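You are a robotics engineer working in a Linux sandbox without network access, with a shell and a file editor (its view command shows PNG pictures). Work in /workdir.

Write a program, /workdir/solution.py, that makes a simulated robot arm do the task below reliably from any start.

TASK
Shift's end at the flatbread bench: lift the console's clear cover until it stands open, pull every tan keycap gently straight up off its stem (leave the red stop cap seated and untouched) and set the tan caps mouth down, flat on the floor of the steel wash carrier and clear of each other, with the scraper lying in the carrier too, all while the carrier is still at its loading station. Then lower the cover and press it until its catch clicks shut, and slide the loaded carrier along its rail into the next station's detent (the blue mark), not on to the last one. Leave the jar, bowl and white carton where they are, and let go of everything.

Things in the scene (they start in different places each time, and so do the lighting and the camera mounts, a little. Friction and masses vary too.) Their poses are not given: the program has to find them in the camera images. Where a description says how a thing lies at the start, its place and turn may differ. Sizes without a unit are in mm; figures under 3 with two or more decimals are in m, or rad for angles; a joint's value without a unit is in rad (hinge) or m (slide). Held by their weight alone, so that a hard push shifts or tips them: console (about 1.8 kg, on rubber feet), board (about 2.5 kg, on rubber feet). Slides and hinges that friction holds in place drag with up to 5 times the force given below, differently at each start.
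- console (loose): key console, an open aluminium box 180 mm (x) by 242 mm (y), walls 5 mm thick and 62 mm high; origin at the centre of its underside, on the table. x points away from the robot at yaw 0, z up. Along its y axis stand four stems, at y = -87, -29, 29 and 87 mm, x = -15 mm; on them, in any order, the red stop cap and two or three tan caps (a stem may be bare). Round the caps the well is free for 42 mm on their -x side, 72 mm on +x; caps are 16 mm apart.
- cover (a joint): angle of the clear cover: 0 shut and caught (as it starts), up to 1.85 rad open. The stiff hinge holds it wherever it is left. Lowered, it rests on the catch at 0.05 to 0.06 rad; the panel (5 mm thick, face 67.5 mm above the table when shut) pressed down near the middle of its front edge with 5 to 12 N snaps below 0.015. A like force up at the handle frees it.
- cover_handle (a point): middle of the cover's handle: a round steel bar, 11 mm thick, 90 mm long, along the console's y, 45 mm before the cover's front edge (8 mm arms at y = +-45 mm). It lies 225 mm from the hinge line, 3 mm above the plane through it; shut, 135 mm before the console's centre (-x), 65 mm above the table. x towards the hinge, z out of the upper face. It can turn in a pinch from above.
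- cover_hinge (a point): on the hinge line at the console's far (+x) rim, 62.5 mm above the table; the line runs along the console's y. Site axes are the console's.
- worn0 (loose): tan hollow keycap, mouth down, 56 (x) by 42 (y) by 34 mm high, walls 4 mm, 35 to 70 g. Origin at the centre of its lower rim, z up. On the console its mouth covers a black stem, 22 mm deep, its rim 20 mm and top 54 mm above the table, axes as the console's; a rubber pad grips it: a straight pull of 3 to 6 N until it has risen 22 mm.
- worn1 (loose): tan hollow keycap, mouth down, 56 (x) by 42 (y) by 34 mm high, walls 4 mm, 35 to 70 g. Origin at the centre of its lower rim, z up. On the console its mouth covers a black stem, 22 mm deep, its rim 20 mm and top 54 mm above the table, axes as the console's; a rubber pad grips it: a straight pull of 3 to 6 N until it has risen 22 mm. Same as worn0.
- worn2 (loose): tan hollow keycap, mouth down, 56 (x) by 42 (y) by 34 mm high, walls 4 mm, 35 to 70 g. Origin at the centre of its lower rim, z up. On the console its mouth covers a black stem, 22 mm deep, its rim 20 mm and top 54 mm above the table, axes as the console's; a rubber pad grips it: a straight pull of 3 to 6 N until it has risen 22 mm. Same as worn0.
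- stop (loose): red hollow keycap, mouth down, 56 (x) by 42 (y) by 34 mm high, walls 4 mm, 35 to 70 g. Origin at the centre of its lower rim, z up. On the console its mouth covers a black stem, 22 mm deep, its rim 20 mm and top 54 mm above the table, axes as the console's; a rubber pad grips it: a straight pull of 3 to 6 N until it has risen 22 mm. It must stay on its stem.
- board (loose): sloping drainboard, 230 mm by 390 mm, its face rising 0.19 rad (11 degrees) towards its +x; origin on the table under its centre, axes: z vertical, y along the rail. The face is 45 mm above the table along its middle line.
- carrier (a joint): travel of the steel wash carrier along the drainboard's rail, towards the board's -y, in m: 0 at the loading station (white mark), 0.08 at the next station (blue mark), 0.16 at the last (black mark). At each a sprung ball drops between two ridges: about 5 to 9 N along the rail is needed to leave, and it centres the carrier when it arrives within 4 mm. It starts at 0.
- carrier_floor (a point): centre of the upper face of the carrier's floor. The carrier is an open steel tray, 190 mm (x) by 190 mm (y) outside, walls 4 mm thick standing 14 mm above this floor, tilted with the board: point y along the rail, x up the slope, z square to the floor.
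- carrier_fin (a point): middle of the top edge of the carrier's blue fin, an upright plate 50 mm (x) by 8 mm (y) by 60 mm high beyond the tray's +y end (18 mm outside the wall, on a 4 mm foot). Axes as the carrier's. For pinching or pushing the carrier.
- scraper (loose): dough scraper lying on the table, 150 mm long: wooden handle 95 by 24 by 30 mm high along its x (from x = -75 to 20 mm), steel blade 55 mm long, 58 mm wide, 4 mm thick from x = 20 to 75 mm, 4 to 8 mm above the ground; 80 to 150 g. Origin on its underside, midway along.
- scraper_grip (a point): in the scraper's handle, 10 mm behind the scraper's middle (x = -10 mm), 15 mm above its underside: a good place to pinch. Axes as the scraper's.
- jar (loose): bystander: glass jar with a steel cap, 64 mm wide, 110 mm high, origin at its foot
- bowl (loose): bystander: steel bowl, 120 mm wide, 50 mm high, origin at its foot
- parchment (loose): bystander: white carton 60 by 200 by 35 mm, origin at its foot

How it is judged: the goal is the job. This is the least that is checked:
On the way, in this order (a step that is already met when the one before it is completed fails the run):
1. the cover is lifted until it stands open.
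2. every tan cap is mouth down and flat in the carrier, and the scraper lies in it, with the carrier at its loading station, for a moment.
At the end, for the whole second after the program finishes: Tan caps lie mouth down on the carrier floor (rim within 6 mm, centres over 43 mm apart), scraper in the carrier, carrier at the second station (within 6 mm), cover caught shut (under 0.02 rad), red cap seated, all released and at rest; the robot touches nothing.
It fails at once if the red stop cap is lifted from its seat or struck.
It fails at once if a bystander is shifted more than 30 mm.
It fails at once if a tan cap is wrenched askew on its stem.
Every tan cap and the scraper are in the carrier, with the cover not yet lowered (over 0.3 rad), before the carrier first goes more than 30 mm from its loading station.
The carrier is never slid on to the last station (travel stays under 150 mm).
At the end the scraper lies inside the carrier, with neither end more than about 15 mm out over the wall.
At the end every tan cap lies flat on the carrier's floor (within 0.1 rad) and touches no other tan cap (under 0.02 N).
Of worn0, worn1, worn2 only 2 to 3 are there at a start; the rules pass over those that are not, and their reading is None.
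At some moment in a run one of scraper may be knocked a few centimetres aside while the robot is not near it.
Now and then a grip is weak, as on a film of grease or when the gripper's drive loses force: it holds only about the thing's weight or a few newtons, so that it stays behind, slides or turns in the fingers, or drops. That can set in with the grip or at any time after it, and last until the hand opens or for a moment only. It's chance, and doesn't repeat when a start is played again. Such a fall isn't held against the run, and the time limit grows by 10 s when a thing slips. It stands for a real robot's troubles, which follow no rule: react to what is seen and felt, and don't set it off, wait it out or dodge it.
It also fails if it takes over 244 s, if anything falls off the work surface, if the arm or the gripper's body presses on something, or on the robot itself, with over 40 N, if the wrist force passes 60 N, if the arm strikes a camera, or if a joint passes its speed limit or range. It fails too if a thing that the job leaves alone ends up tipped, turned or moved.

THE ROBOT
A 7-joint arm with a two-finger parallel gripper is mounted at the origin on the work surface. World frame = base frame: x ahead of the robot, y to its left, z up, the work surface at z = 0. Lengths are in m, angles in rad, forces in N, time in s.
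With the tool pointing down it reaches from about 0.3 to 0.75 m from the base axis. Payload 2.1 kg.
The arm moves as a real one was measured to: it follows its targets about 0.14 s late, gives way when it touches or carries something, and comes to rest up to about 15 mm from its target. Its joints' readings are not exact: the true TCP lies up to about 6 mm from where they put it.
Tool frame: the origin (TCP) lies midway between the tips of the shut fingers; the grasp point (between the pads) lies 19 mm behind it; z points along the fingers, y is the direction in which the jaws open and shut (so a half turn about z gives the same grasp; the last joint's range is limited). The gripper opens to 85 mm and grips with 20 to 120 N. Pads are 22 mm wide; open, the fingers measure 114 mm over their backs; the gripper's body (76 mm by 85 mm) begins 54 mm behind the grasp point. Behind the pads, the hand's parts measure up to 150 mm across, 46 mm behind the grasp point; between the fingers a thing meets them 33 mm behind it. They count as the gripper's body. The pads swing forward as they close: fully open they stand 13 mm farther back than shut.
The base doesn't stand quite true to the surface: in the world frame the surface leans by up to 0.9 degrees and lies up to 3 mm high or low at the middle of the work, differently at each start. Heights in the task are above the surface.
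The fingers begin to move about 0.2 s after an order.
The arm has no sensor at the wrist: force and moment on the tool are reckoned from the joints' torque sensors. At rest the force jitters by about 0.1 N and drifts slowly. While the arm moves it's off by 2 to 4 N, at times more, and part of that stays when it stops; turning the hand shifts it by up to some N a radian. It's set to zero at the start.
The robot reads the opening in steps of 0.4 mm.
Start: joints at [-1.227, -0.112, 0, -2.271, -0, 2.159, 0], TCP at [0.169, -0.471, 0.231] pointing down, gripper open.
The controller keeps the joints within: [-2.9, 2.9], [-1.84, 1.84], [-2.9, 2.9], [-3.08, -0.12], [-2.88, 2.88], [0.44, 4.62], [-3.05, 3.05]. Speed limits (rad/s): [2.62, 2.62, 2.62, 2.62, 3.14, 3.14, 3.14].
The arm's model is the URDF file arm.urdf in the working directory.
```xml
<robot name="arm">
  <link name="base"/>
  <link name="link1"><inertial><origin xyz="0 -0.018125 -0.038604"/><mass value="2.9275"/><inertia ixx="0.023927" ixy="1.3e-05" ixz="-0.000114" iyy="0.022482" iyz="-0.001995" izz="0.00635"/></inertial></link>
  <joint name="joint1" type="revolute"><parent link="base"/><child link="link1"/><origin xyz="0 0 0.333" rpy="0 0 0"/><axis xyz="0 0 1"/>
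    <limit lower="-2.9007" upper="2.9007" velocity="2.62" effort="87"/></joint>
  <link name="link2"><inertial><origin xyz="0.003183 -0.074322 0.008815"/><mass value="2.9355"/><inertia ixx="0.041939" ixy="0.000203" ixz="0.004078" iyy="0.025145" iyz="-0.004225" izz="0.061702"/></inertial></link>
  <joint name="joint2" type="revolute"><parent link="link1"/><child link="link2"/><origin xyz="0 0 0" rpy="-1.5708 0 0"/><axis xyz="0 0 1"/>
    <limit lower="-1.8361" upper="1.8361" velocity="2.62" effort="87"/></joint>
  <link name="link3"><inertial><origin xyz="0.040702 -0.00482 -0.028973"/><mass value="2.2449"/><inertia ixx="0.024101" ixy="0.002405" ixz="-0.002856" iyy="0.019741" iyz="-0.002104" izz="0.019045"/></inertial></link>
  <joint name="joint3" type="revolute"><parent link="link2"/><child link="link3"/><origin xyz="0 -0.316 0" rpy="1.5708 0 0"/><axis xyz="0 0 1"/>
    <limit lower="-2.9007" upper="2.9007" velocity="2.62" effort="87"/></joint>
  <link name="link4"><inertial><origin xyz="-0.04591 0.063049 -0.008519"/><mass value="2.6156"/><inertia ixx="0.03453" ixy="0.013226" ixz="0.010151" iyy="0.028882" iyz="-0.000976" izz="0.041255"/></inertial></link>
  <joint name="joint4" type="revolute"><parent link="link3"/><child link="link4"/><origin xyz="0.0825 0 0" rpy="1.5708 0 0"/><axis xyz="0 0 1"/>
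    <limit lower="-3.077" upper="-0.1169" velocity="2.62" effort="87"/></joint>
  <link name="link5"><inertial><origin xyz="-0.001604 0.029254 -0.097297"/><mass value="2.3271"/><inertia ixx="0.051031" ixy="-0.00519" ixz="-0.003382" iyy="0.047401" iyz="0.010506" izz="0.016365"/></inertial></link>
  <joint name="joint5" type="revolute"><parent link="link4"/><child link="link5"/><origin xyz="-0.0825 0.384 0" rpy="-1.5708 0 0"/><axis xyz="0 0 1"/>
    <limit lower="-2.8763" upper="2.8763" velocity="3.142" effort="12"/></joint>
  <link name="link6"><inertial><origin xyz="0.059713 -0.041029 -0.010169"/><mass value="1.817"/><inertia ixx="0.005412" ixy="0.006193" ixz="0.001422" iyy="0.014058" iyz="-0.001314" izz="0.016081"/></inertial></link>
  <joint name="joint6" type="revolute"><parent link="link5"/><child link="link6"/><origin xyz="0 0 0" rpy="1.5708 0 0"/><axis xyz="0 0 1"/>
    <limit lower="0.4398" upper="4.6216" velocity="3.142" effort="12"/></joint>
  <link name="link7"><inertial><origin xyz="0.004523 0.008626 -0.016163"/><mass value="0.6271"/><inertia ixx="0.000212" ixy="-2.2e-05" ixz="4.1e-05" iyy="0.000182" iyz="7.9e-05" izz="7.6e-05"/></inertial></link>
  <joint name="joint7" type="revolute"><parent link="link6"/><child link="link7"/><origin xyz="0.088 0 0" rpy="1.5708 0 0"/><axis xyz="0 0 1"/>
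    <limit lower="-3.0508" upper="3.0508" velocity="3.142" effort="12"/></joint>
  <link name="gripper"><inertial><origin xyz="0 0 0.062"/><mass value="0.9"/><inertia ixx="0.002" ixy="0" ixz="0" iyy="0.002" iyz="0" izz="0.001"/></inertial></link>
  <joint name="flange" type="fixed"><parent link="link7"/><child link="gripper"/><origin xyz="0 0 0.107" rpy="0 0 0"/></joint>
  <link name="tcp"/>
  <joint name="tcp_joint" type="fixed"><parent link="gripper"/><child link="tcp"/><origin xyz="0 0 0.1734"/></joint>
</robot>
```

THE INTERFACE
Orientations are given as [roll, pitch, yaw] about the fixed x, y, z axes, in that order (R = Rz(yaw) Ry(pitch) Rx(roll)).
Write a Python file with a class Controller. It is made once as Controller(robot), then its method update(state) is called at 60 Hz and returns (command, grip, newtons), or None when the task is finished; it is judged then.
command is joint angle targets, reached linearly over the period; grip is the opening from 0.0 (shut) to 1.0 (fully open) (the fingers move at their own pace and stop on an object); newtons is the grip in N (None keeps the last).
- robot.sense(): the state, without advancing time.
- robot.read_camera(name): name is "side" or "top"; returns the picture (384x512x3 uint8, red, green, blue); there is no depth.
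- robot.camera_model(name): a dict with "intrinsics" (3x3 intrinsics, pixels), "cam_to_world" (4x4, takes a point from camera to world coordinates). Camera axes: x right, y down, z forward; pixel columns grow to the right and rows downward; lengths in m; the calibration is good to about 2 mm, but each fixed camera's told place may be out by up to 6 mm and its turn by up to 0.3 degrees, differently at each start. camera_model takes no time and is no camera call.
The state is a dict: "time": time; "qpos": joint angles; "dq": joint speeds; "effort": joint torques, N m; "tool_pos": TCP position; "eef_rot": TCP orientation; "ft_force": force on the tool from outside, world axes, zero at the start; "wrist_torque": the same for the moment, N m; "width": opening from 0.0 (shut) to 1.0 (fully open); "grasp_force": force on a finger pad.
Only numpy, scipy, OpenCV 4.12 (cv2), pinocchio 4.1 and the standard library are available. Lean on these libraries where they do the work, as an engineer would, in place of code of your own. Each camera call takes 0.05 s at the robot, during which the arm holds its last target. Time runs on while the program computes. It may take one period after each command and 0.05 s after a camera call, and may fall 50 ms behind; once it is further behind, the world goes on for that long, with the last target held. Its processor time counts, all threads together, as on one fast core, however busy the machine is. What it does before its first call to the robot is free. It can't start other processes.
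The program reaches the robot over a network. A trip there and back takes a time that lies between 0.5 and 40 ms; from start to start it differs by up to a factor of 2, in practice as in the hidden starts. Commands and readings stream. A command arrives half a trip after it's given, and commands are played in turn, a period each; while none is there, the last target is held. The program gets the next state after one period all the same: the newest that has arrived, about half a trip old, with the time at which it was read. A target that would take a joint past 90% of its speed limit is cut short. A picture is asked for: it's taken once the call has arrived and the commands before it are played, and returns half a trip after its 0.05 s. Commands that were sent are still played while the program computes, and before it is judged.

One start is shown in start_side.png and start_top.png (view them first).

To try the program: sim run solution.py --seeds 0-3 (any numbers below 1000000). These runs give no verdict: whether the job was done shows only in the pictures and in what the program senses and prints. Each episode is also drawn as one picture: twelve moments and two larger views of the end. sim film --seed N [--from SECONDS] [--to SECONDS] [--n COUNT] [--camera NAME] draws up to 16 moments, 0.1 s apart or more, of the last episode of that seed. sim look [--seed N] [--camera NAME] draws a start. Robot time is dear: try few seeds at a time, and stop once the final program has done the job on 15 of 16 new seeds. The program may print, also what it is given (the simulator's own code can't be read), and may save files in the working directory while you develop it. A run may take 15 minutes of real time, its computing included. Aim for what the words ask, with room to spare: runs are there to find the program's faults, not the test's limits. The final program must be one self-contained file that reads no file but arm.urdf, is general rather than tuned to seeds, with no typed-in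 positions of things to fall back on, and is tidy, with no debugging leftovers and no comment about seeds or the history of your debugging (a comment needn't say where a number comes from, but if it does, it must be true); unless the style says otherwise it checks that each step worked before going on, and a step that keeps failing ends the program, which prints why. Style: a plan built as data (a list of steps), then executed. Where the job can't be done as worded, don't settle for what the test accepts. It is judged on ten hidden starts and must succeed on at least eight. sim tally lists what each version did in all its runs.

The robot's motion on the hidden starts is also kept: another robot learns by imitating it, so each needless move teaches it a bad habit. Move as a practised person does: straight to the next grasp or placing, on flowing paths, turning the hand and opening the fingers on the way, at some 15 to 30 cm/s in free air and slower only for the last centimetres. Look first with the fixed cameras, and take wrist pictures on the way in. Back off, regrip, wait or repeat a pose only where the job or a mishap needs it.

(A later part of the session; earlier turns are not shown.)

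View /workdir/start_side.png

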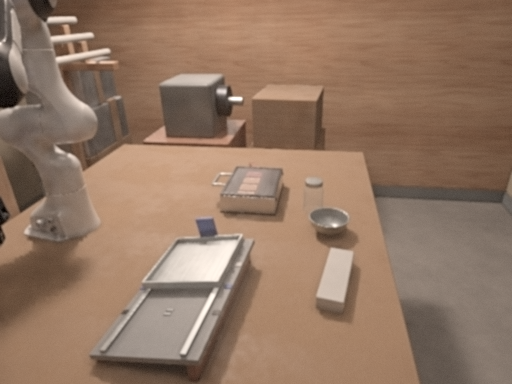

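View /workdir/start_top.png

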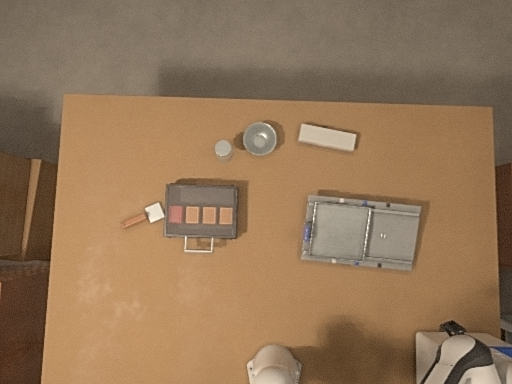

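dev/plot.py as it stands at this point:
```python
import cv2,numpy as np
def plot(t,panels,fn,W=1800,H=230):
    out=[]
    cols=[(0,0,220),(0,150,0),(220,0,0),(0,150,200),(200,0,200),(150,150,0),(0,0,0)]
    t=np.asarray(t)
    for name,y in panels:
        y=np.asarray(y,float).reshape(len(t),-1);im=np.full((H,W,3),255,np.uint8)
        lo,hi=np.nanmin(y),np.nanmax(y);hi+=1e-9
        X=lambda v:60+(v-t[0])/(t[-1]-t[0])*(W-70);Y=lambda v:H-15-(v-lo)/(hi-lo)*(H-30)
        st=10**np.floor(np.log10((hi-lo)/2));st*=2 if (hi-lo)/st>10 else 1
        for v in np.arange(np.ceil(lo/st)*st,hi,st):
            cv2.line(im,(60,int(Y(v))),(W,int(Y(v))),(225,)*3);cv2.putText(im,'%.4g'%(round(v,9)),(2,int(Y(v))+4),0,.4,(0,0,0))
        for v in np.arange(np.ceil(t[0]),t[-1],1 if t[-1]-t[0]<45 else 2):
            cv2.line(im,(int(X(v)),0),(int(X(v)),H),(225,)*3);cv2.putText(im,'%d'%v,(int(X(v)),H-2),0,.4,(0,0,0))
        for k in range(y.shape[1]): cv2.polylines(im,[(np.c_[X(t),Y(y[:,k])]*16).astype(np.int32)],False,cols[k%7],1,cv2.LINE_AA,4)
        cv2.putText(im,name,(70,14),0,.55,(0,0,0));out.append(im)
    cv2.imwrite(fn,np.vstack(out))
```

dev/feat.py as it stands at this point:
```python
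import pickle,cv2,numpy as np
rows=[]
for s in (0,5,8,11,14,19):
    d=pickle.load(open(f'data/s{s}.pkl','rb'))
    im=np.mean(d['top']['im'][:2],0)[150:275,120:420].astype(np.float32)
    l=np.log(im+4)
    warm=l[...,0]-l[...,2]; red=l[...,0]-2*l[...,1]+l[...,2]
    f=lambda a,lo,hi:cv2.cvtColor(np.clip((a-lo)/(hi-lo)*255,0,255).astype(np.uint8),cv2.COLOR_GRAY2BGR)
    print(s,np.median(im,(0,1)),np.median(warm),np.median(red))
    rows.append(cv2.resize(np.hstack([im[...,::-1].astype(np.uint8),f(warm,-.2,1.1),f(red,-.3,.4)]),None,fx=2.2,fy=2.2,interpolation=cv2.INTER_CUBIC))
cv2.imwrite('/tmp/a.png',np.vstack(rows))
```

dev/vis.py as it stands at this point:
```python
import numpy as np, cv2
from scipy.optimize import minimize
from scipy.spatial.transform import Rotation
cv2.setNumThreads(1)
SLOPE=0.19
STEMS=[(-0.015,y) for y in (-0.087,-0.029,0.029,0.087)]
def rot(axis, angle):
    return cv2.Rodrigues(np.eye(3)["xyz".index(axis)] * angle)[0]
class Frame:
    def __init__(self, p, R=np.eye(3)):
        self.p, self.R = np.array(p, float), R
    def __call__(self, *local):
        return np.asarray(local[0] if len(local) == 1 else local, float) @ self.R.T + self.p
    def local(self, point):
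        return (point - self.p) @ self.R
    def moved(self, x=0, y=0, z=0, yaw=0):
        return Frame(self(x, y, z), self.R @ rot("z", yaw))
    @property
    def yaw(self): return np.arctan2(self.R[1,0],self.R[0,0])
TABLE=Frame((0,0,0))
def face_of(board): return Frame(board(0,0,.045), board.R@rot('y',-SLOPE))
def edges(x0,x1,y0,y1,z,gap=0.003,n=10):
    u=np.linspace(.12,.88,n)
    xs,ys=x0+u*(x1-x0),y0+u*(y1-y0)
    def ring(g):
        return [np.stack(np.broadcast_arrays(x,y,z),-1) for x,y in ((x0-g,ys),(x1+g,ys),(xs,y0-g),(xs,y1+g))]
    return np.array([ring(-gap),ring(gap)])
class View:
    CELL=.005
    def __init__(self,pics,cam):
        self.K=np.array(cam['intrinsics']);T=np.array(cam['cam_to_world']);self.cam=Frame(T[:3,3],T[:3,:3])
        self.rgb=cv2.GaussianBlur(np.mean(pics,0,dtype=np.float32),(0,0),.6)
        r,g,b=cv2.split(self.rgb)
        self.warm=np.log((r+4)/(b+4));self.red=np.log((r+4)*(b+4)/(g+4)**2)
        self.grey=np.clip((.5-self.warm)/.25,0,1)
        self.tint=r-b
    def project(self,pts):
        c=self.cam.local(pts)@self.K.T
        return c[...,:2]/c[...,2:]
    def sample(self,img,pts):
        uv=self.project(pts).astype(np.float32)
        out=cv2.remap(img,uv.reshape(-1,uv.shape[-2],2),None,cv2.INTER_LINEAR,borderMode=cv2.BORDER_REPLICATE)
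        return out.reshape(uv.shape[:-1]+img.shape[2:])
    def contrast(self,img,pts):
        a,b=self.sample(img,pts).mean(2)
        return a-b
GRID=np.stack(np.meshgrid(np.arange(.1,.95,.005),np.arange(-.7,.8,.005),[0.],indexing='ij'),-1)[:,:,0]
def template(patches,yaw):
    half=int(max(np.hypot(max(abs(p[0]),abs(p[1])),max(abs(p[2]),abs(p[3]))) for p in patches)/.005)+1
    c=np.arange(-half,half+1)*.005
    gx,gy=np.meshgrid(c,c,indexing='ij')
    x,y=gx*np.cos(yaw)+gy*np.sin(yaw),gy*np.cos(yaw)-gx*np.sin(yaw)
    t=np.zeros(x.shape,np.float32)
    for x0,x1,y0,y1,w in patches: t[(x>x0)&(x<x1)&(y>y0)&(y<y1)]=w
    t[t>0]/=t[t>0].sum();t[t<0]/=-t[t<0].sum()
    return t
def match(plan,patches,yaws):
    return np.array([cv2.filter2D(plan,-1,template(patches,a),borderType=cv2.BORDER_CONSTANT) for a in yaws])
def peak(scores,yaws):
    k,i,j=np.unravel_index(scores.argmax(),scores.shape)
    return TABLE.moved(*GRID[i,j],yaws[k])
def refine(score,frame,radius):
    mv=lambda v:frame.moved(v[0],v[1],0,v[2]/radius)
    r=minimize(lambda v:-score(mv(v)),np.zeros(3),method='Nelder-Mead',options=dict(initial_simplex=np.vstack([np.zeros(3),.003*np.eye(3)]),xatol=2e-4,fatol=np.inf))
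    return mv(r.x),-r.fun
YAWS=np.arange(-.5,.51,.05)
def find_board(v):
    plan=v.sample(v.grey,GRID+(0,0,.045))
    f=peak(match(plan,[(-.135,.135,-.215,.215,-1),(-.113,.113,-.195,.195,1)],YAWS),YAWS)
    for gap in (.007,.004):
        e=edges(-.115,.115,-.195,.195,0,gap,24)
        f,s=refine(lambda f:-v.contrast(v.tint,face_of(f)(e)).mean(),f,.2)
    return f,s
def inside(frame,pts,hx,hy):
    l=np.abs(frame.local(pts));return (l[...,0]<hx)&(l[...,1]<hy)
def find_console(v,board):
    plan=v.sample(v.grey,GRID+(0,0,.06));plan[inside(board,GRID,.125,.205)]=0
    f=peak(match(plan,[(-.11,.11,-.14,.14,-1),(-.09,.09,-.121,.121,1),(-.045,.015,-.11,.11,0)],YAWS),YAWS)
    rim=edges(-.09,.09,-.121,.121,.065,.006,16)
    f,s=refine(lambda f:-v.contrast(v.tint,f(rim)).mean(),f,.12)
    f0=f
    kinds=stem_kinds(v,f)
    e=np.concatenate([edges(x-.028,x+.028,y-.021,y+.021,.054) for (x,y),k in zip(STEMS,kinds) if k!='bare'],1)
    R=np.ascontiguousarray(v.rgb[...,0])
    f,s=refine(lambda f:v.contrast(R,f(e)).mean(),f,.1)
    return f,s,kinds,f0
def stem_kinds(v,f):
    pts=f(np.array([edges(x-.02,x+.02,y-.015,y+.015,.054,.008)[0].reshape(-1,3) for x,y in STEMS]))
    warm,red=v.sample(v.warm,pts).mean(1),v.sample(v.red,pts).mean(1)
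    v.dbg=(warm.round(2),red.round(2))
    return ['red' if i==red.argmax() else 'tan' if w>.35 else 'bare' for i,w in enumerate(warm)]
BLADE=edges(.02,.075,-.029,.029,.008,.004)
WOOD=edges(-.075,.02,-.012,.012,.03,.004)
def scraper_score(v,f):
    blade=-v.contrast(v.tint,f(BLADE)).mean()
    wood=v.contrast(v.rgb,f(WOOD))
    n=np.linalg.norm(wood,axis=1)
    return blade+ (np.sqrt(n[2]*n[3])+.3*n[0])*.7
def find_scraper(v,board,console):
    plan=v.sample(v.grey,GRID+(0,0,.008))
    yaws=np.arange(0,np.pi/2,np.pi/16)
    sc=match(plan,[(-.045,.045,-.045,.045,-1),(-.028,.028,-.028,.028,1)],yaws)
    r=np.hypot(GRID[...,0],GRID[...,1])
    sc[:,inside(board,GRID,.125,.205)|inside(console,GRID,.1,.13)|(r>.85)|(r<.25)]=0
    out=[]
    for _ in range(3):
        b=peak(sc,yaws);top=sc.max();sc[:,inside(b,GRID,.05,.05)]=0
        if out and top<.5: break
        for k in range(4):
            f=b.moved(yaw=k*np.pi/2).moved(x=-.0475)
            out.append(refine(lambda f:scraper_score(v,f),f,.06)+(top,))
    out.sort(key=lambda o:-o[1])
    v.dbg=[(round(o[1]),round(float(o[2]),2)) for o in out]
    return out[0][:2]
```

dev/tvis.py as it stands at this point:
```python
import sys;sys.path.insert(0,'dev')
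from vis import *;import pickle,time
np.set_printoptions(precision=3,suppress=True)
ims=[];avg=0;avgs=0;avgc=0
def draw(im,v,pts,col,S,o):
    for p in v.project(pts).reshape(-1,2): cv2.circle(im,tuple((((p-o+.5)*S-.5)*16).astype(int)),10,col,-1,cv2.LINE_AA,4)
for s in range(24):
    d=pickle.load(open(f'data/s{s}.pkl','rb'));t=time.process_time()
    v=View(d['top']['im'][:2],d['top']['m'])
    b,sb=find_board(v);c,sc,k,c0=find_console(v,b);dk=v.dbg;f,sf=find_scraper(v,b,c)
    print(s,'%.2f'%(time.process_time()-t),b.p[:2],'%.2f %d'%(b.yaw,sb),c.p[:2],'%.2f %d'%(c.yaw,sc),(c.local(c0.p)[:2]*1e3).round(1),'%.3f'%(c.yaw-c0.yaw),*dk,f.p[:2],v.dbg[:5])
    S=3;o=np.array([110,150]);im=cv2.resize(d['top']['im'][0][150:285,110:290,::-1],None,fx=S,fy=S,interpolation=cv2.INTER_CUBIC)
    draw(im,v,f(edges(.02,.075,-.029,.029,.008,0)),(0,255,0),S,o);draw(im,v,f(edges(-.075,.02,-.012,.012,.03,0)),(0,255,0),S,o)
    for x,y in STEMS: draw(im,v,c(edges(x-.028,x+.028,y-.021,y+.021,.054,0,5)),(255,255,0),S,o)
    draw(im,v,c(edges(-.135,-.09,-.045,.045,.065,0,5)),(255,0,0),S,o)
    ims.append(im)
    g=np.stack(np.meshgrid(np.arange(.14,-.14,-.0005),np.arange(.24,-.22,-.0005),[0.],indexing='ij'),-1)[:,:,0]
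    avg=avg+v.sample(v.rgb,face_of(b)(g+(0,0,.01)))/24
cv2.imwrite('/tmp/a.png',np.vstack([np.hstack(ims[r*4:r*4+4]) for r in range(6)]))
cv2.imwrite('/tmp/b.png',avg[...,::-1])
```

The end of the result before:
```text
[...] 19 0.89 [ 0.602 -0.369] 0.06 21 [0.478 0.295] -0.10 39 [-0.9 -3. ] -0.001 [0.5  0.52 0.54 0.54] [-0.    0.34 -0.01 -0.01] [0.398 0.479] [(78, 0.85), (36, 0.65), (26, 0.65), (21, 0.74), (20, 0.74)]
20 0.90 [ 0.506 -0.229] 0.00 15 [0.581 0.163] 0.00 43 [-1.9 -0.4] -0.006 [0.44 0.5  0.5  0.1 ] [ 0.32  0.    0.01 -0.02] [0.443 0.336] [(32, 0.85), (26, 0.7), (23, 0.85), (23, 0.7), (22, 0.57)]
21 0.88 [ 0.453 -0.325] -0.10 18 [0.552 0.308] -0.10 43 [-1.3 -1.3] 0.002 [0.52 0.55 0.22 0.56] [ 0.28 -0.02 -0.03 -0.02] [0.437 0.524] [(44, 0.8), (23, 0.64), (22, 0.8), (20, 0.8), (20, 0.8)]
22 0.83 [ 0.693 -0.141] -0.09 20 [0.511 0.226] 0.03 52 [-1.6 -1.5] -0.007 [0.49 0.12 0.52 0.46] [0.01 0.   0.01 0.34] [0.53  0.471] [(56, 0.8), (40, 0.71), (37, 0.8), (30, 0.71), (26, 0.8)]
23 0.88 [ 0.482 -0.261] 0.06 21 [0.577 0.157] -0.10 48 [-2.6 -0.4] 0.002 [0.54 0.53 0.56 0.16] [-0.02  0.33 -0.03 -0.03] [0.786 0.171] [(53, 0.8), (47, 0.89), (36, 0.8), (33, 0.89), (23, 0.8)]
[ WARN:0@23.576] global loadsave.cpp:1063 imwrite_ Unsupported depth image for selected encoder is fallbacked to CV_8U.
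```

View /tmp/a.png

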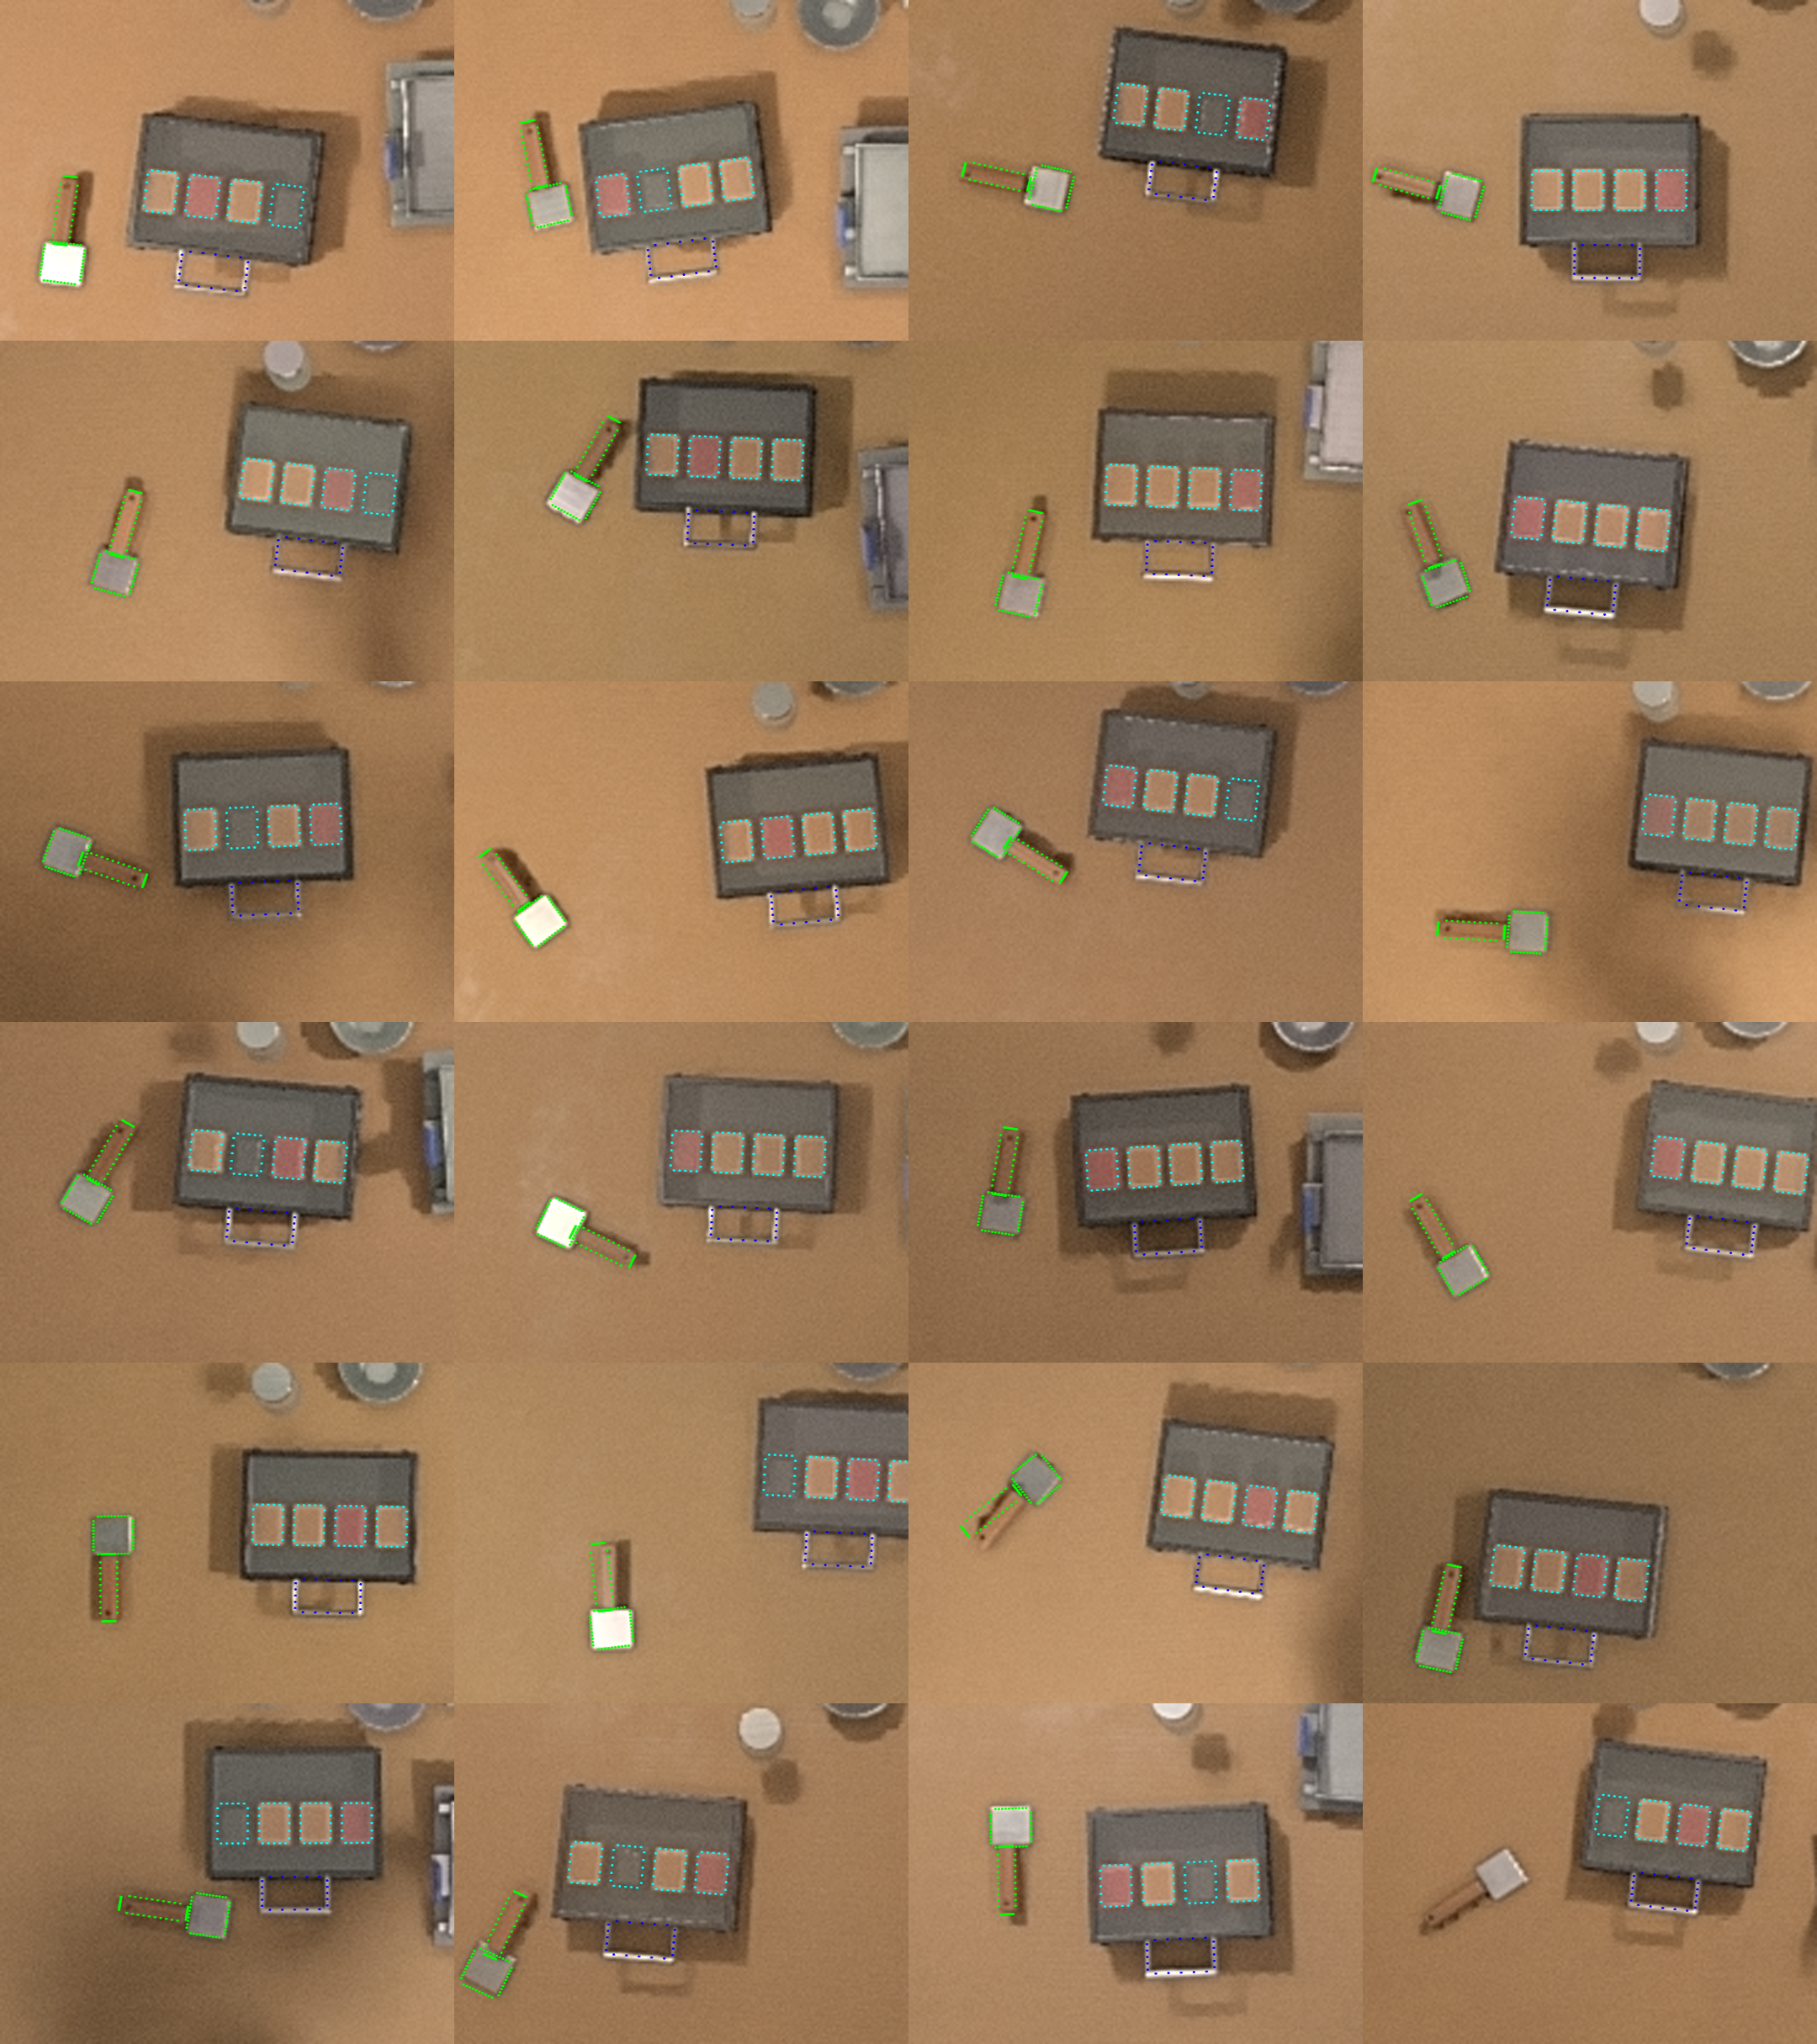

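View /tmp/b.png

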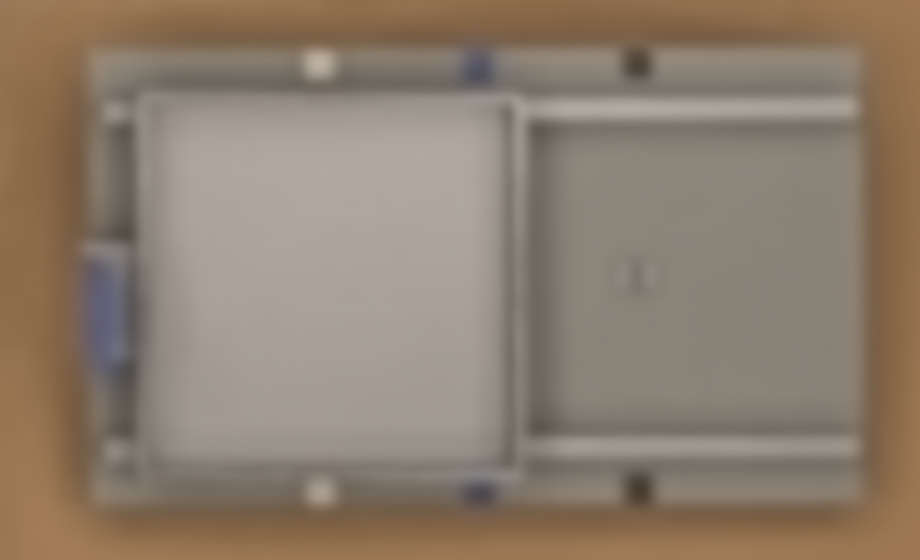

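```bash
cd /workdir; cat > dev/t2.py <<'E'
import sys;sys.path.insert(0,'dev')
from vis import *;import pickle,time
np.set_printoptions(precision=4,suppress=True)
T=[];res=[];avg=[0,0]
for s in range(24):
    d=pickle.load(open(f'data/s{s}.pkl','rb'))
    v=View(d['top']['im'][:2],d['top']['m'])
    b,sb=find_board(v);c,sc,k,c0=find_console(v,b);f,sf=find_scraper(v,b,c)
    if s==23: f=TABLE.moved(.455,.415,0,-1.0)
    g=np.stack(np.meshgrid(np.arange(.05,-.05,-.001),np.arange(-.1,.1,.001),[0.03],indexing='ij'),-1)[:,:,0][...,[1,0,2]]
    im=v.sample(v.rgb,f(g));hue=np.arctan2(im[...,0]-im[...,1],im[...,1]-im[...,2]);hue-=np.median(hue)
    T.append(np.hstack([im[...,::-1],np.dstack([np.clip(128+hue*400,0,255)]*3)]))
    # side view: own pose of the board, then the fin
    w=View(d['side']['im'],d['side']['m'])
    e=edges(-.115,.115,-.195,.195,0,.006,24)[:,:2]
    e2=edges(-.115,.115,-.195,.195,0,.01,24)[:,3:]
    g=np.stack(np.meshgrid(np.arange(.12,-.03,-.0003),np.arange(-.15,.15,.0003),[0.195],indexing='ij'),-1)[:,:,0][...,[1,2,0]]
    r=minimize(lambda x:w.contrast(w.tint,face_of(b.moved(x[0],0,x[1]))(np.concatenate([e[:,:1],e2],1))).sum(),[0,0],method='Nelder-Mead',options=dict(initial_simplex=[[0,0],[.004,0],[0,.004]]))
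    res.append(r.x)
    avg[0]=avg[0]+w.sample(w.rgb,face_of(b.moved(r.x[0],0,r.x[1]))(g))/24
    g[...,1]=.175
    avg[1]=avg[1]+w.sample(w.rgb,face_of(b.moved(r.x[0],0,r.x[1]))(g))/24
print(np.mean(res,0),np.std(res,0))
cv2.imwrite('/tmp/a.png',np.vstack([np.hstack(T[r*4:r*4+4]) for r in range(6)]).astype(np.uint8))
A=np.vstack(avg)[...,::-1].astype(np.uint8).copy()
cv2.imwrite('/tmp/b.png',A)
E
python3 dev/t2.py
```

View /tmp/a.png

View /tmp/b.png

```text
[0.0042 0.0138] [0.0051 0.0054]
```

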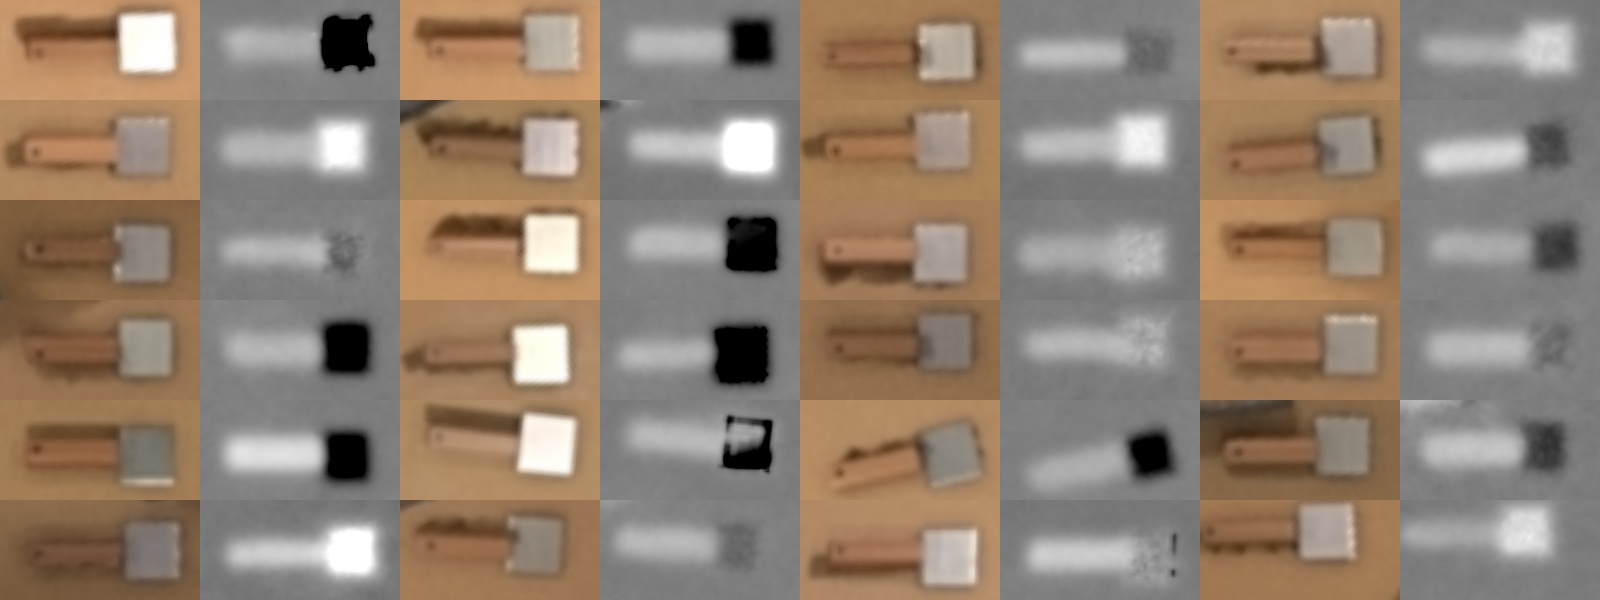

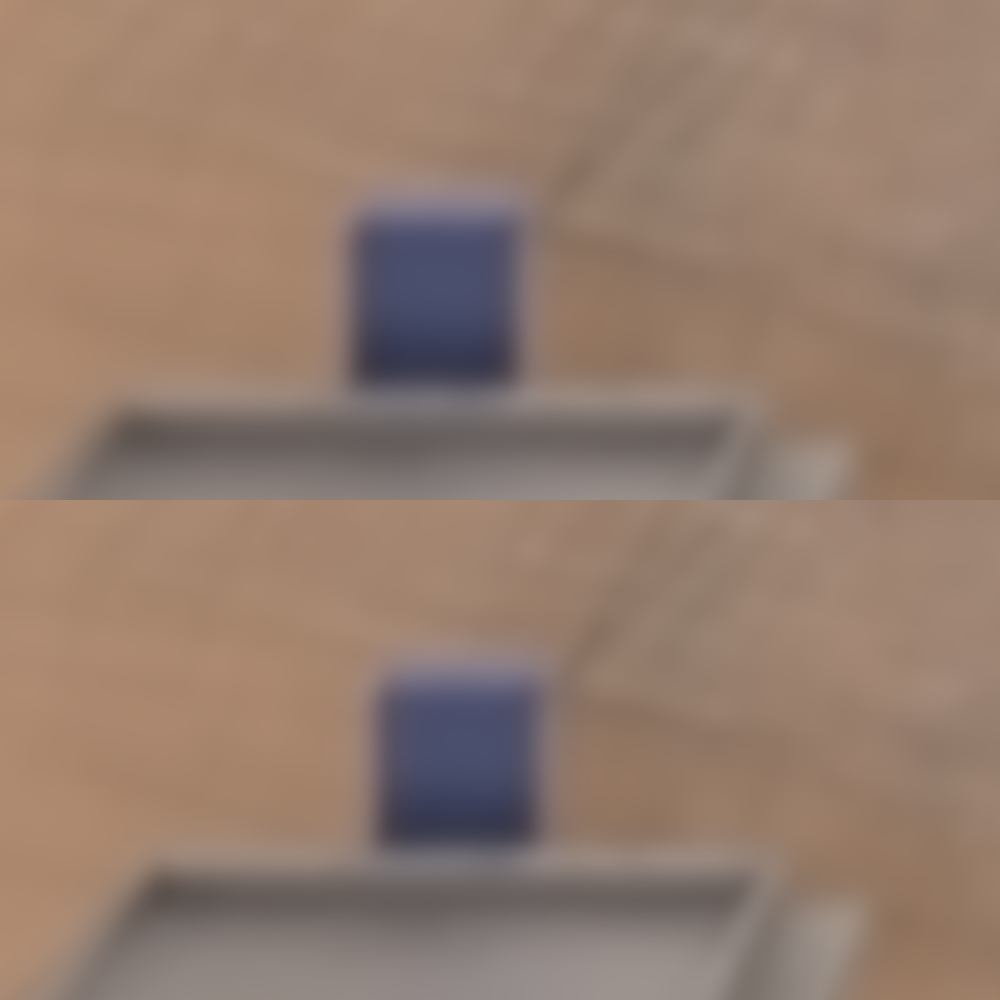

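```bash
cd /workdir; cat >> dev/ident.py <<'E'
for kx,kr in ((400,15),(400,12),(350,11)):
  fix=lambda y:np.r_[y[0],kx,kr,y[1:24],1,y[24:]]
  y=least_squares(lambda y:res(fix(y)),np.r_[x[0],x[3:26],x[27:]],loss='soft_l1',f_scale=.1).x;z=fix(y)
  print(z[:5],'\nD',z[5:12],'\nfr',z[12:19],'\nbias',z[19:26],z[26:],np.sqrt((res(z).reshape(-1,7)**2).sum(0)/m.sum(0)))
G=np.array([pin.computeGeneralizedGravity(M,D,a).copy() for a in q])
# absolute scale: torque sensors see gravity + inertia only, so use joint motion instead
print('effort-gravity std',(ef-G-inert).std(0))
# force error vs friction state
f=np.c_[g('ft_force'),g('wrist_torque')];JT=np.array([pin.computeFrameJacobian(M,D,a,F,pin.LOCAL_WORLD_ALIGNED) for a in q])
te=np.einsum('nki,nk->ni',JT,f)
plot(t,[(f'j{j+1}',np.c_[te[:,j],-.3*np.tanh(dqs[:,j]/.01),-(ef-G-inert)[:,j]+(ef-G)[0,j]]) for j in range(7)],'/tmp/a.png',H=150)
E
python3 dev/ident.py | tail -13
```

```text
[  0.023 400.     15.     39.201   2.139] 
D [5.107 6.166 5.553 5.734 3.325 2.416 1.057] 
fr [0.874 1.473 0.611 0.859 1.082 0.493 0.38 ] 
bias [ 0.211 -1.336  0.085  0.683  0.006  0.115  0.078] [1.    0.068 0.445 0.298 0.233 0.068 0.073 0.049] [0.202 0.163 0.198 0.046 0.034 0.015 0.02 ]
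[  0.021 400.     12.     40.064   1.712] 
D [5.16  6.131 5.792 5.863 3.573 2.785 1.079] 
fr [0.895 1.469 0.599 0.87  1.016 0.45  0.346] 
bias [ 0.195 -1.323  0.069  0.661 -0.019  0.108  0.081] [1.    0.084 0.451 0.307 0.261 0.089 0.075 0.042] [0.192 0.171 0.18  0.054 0.04  0.043 0.01 ]
[  0.014 350.     11.     36.786   1.68 ] 
D [5.566 6.213 6.161 5.905 3.935 2.893 1.15 ] 
fr [0.845 1.374 0.576 0.825 0.983 0.453 0.33 ] 
bias [ 0.185 -1.199  0.065  0.593 -0.028  0.089  0.084] [1.    0.079 0.405 0.302 0.325 0.123 0.121 0.048] [0.19  0.163 0.174 0.066 0.051 0.029 0.015]
effort-gravity std [1.025 1.385 0.81  1.178 0.605 0.402 0.336]
```

```bash
cd /workdir; cat > dev/servo.py <<'E'
import numpy as np, cv2, pinocchio as pin
from collections import deque, namedtuple
from scipy.ndimage import convolve1d
from vis import Frame, rot
DT=1/60
Leg=namedtuple('Leg','goal speed')
def turn(a,b): return pin.log3(b@a.T)
def path(start,legs,blend=0.6):
    knots=[start]+[l.goal for l in legs]
    x=np.array([np.r_[k.p,turn(start.R,k.R)] for k in knots]);d=np.diff(x,axis=0)
    T=np.maximum(np.linalg.norm(d[:,:3],axis=1)/[l.speed for l in legs],np.linalg.norm(d[:,3:],axis=1)/1.2)+1e-6
    T=np.r_[0,np.cumsum(T)];t=np.arange(-blend/2,T[-1]+blend/2+DT,DT)
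    raw=np.array([np.interp(t,T,c) for c in x.T]).T
    k=np.hanning(2*int(blend/2/DT)+1)
    for s,l in zip(convolve1d(raw,k/k.sum(),axis=0,mode='nearest'),np.searchsorted(T[1:-1],t)):
        yield Frame(s[:3],pin.exp3(s[3:])@start.R),l
class Arm:
    KQ=np.diag([40.,30,50,25,35,25,10]);KX=np.diag([400.]*3+[15.]*3)
    DQ=np.diag([5.1,6.2,5.5,5.7,3.3,2.4,1.05]);DX=np.diag([39.]*3+[2.1]*3)
    FRICTION=np.array([.85,1.4,.6,.85,1.05,.48,.36])
    ROTOR=np.array([.07,.45,.3,.23,.07,.07,.05])
    P=np.array([500.]*3+[25.]*3);I=np.array([3000.]*3+[150.]*3);Dg=np.array([30.]*3+[1.]*3);FF=.85;V0=.01
    def __init__(s):
        s.model=pin.buildModelFromUrdf('arm.urdf');s.data=s.model.createData()
        s.tcp=s.model.getFrameId('tcp');s.flange=s.model.getFrameId('gripper')
    def start(s,q):
        s.q=q.copy();s.dq=np.zeros(7);s.ref=s.pose(q);s.past=deque([(s.ref,np.zeros(7))]*4,4);s.bias=np.zeros(7)
    def pose(s,q):
        pin.framesForwardKinematics(s.model,s.data,q);T=s.data.oMf[s.tcp];return Frame(T.translation,T.rotation.copy())
    def jac(s,q,f): return pin.computeFrameJacobian(s.model,s.data,q,f,pin.LOCAL_WORLD_ALIGNED)
    def solve(s,q,goal):
        for _ in range(2):
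            now=s.pose(q);J=s.jac(q,s.tcp)
            q=q+J.T@np.linalg.solve(J@J.T+1e-4*np.eye(6),np.r_[goal.p-now.p,turn(now.R,goal.R)])
        return q
    def command(s,goal,st):
        q=s.solve(s.q,goal);dq=(q-s.q)/DT;ddq=(dq-s.dq)/DT
        s.q,s.dq,s.ref=q,dq,goal;s.past.append((goal,dq))
        now=s.pose(st['qpos']);old,odq=s.past[0]
        J,Jf=s.jac(q,s.tcp),s.jac(q,s.flange)
        e=np.r_[old.p-now.p,turn(now.R,old.R)]
        v=np.linalg.norm(J[:3]@dq)
        s.bias+=DT*J.T@(s.I*np.clip(e,-.004,.004)*1)/(1+v/.1) if 0 else DT*J.T@(s.I*e)/(1+v/.05)
        tau=(s.DQ+Jf.T@s.DX@Jf)@dq+(pin.crba(s.model,s.data,q)+np.diag(s.ROTOR))@ddq+s.FF*s.FRICTION*np.tanh(dq/s.V0)
        tau+=s.bias+J.T@(s.P*e+s.Dg*(J@(odq-st['dq'])))
        return q+np.linalg.solve(s.KQ+Jf.T@s.KX@Jf,tau)
E
cat > dev/tservo.py <<'E'
import sys;sys.path.insert(0,'dev')
from servo import *;from plot import plot
def down(p,yaw): return Frame(p,rot('z',yaw)@rot('x',np.pi))
def sim(lat,fs,show=False,**kw):
    a=Arm();[setattr(a,k,getattr(a,k)*v) for k,v in kw.items()];b=Arm()
    q=np.array([-1.227,-.112,0,-2.271,0,2.159,0]);dq=np.zeros(7);a.start(q)
    bias=np.array([.2,-1.3,.08,.68,0,.11,.08]);cm=[q.copy()];hist=[(q.copy(),dq.copy())];log=[];ends=[]
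    moves=[[Leg(down((.33,-.1,.2),-1.4),.28),Leg(down((.4,.2,.1),-1.57),.28),Leg(down((.4,.2,.05),-1.57),.07)],
      [Leg(down((.4,.2,.08),-1.57),.04),Leg(down((.4,.2,.11),-1.57),.12),Leg(down((.45,-.1,.16),-1.57),.25),Leg(down((.65,-.25,.13),-1.5),.25),Leg(down((.65,-.25,.08),-1.5),.04)],
      [Leg(down((.65,-.25,.13),-1.5),.15),Leg(down((.52,.0,.15),-1.57),.28),Leg(down((.52,.2,.09),-1.57),.28),Leg(down((.52,.2,.03),-1.57),.07)]]
    n=8
    for mv in moves:
        P=[p for p,l in path(a.ref,mv)];ends.append(len(log)+len(P))
        for g in P+[P[-1]]*40:
            h=hist[max(0,len(hist)-1-int(lat/2/DT*n))]
            cm.append(a.command(g,dict(qpos=h[0],dq=h[1])))
            for i in range(n):
                u=max(0,len(cm)-2+(i+1)/n-(lat/2+.01)/DT);k=min(int(u),len(cm)-2);qc=cm[k]+(cm[k+1]-cm[k])*(u-k)
                J=b.jac(q,b.flange);Mm=pin.crba(b.model,b.data,q)+np.diag(b.ROTOR);Dm=b.DQ+J.T@b.DX@J;h=DT/n
                tau=(b.KQ+J.T@b.KX@J)@(qc-q)-bias-pin.rnea(b.model,b.data,q,dq,0*q)+pin.rnea(b.model,b.data,q,0*q,0*q).copy() if 0 else (b.KQ+J.T@b.KX@J)@(qc-q)-bias
                A=Mm+h*Dm;r=Mm@dq+h*tau;v=dq.copy()
                for it in range(6):
                    for j in range(7):
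                        z=r[j]-A[j]@v+A[j,j]*v[j];v[j]=np.sign(z)*max(0,abs(z)-h*fs*b.FRICTION[j])/A[j,j]
                dq=v;q=q+h*dq;hist.append((q,dq))
            now=b.pose(q);o=a.past[2][0];log.append(np.r_[(now.p-o.p)*1e3,turn(o.R,now.R),now.p,cm[-1]-a.q])
    L=np.array(log)
    if show: plot(np.arange(len(L))*DT,[('e',L[:,:3]),('r',L[:,3:6]),('p',L[:,6:9]),('u',L[:,9:])],'/tmp/a.png')
    return [np.round([np.linalg.norm(L[e+k,:3]) for e in ends],1) for k in (0,15)],np.round([np.linalg.norm(L[e,3:6]) for e in ends],3),np.abs(L[:,:3]).max().round(1)
for kw in ({},dict(P=2,I=2,Dg=2),dict(P=2,I=2,Dg=1),dict(P=1.5,I=1.5,Dg=0)):
  for lat,fs in ((.005,.8),(.045,1.25),(.08,1)): print(kw,lat,fs,sim(lat,fs,show=(kw=={} and lat==.045),**kw))
E
python3 dev/tservo.py
```

View /tmp/a.png

```text
{} 0.005 0.8 ([array([1.1, 0.7, 0.3]), array([1.1, 0.7, 0.3])], array([0.004, 0.002, 0.001]), np.float64(2.5))
{} 0.045 1.25 ([array([1.5, 0.6, 1. ]), array([1.5, 0.6, 1. ])], array([0.003, 0.006, 0.002]), np.float64(4.4))
{} 0.08 1 ([array([1.5, 1.4, 0.5]), array([1.5, 1.4, 0.5])], array([0.007, 0.004, 0.003]), np.float64(5.9))
{'P': 2, 'I': 2, 'Dg': 2} 0.005 0.8 ([array([0.8, 0.6, 0.3]), array([0.8, 0.6, 0.3])], array([0.003, 0.002, 0.   ]), np.float64(3.1))
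{'P': 2, 'I': 2, 'Dg': 2} 0.045 1.25 ([array([ 373.8,  744.8, 1237.3]), array([ 370. , 1238.3,  807.3])], array([2.983, 2.441, 1.845]), np.float64(1417.6))
{'P': 2, 'I': 2, 'Dg': 2} 0.08 1 ([array([698.8, 468.7, 882.6]), array([ 878.8,  122.9, 1329.8])], array([1.928, 2.253, 2.716]), np.float64(1504.7))
{'P': 2, 'I': 2, 'Dg': 1} 0.005 0.8 ([array([0.7, 0.6, 0.3]), array([0.7, 0.6, 0.3])], array([0.003, 0.002, 0.001]), np.float64(3.1))
{'P': 2, 'I': 2, 'Dg': 1} 0.045 1.25 ([array([1.5, 0.7, 1.2]), array([0.8, 0.8, 1.3])], array([0.005, 0.002, 0.005]), np.float64(7.2))
{'P': 2, 'I': 2, 'Dg': 1} 0.08 1 ([array([ 538. , 1029.2,  923.9]), array([ 783.2, 1341.1, 1355.9])], array([1.019, 1.198, 1.952]), np.float64(1436.2))
{'P': 1.5, 'I': 1.5, 'Dg': 0} 0.005 0.8 ([array([0.8, 0.8, 0.3]), array([0.8, 0.7, 0.3])], array([0.003, 0.002, 0.001]), np.float64(3.0))
{'P': 1.5, 'I': 1.5, 'Dg': 0} 0.045 1.25 ([array([0.5, 4.7, 4.4]), array([2.4, 3.9, 3.7])], array([0.006, 0.007, 0.004]), np.float64(6.1))
{'P': 1.5, 'I': 1.5, 'Dg': 0} 0.08 1 ([array([ 71.6, 644.9, 627.4]), array([275.3, 935.6, 586.7])], array([0.32 , 2.024, 1.9  ]), np.float64(1197.7))
```

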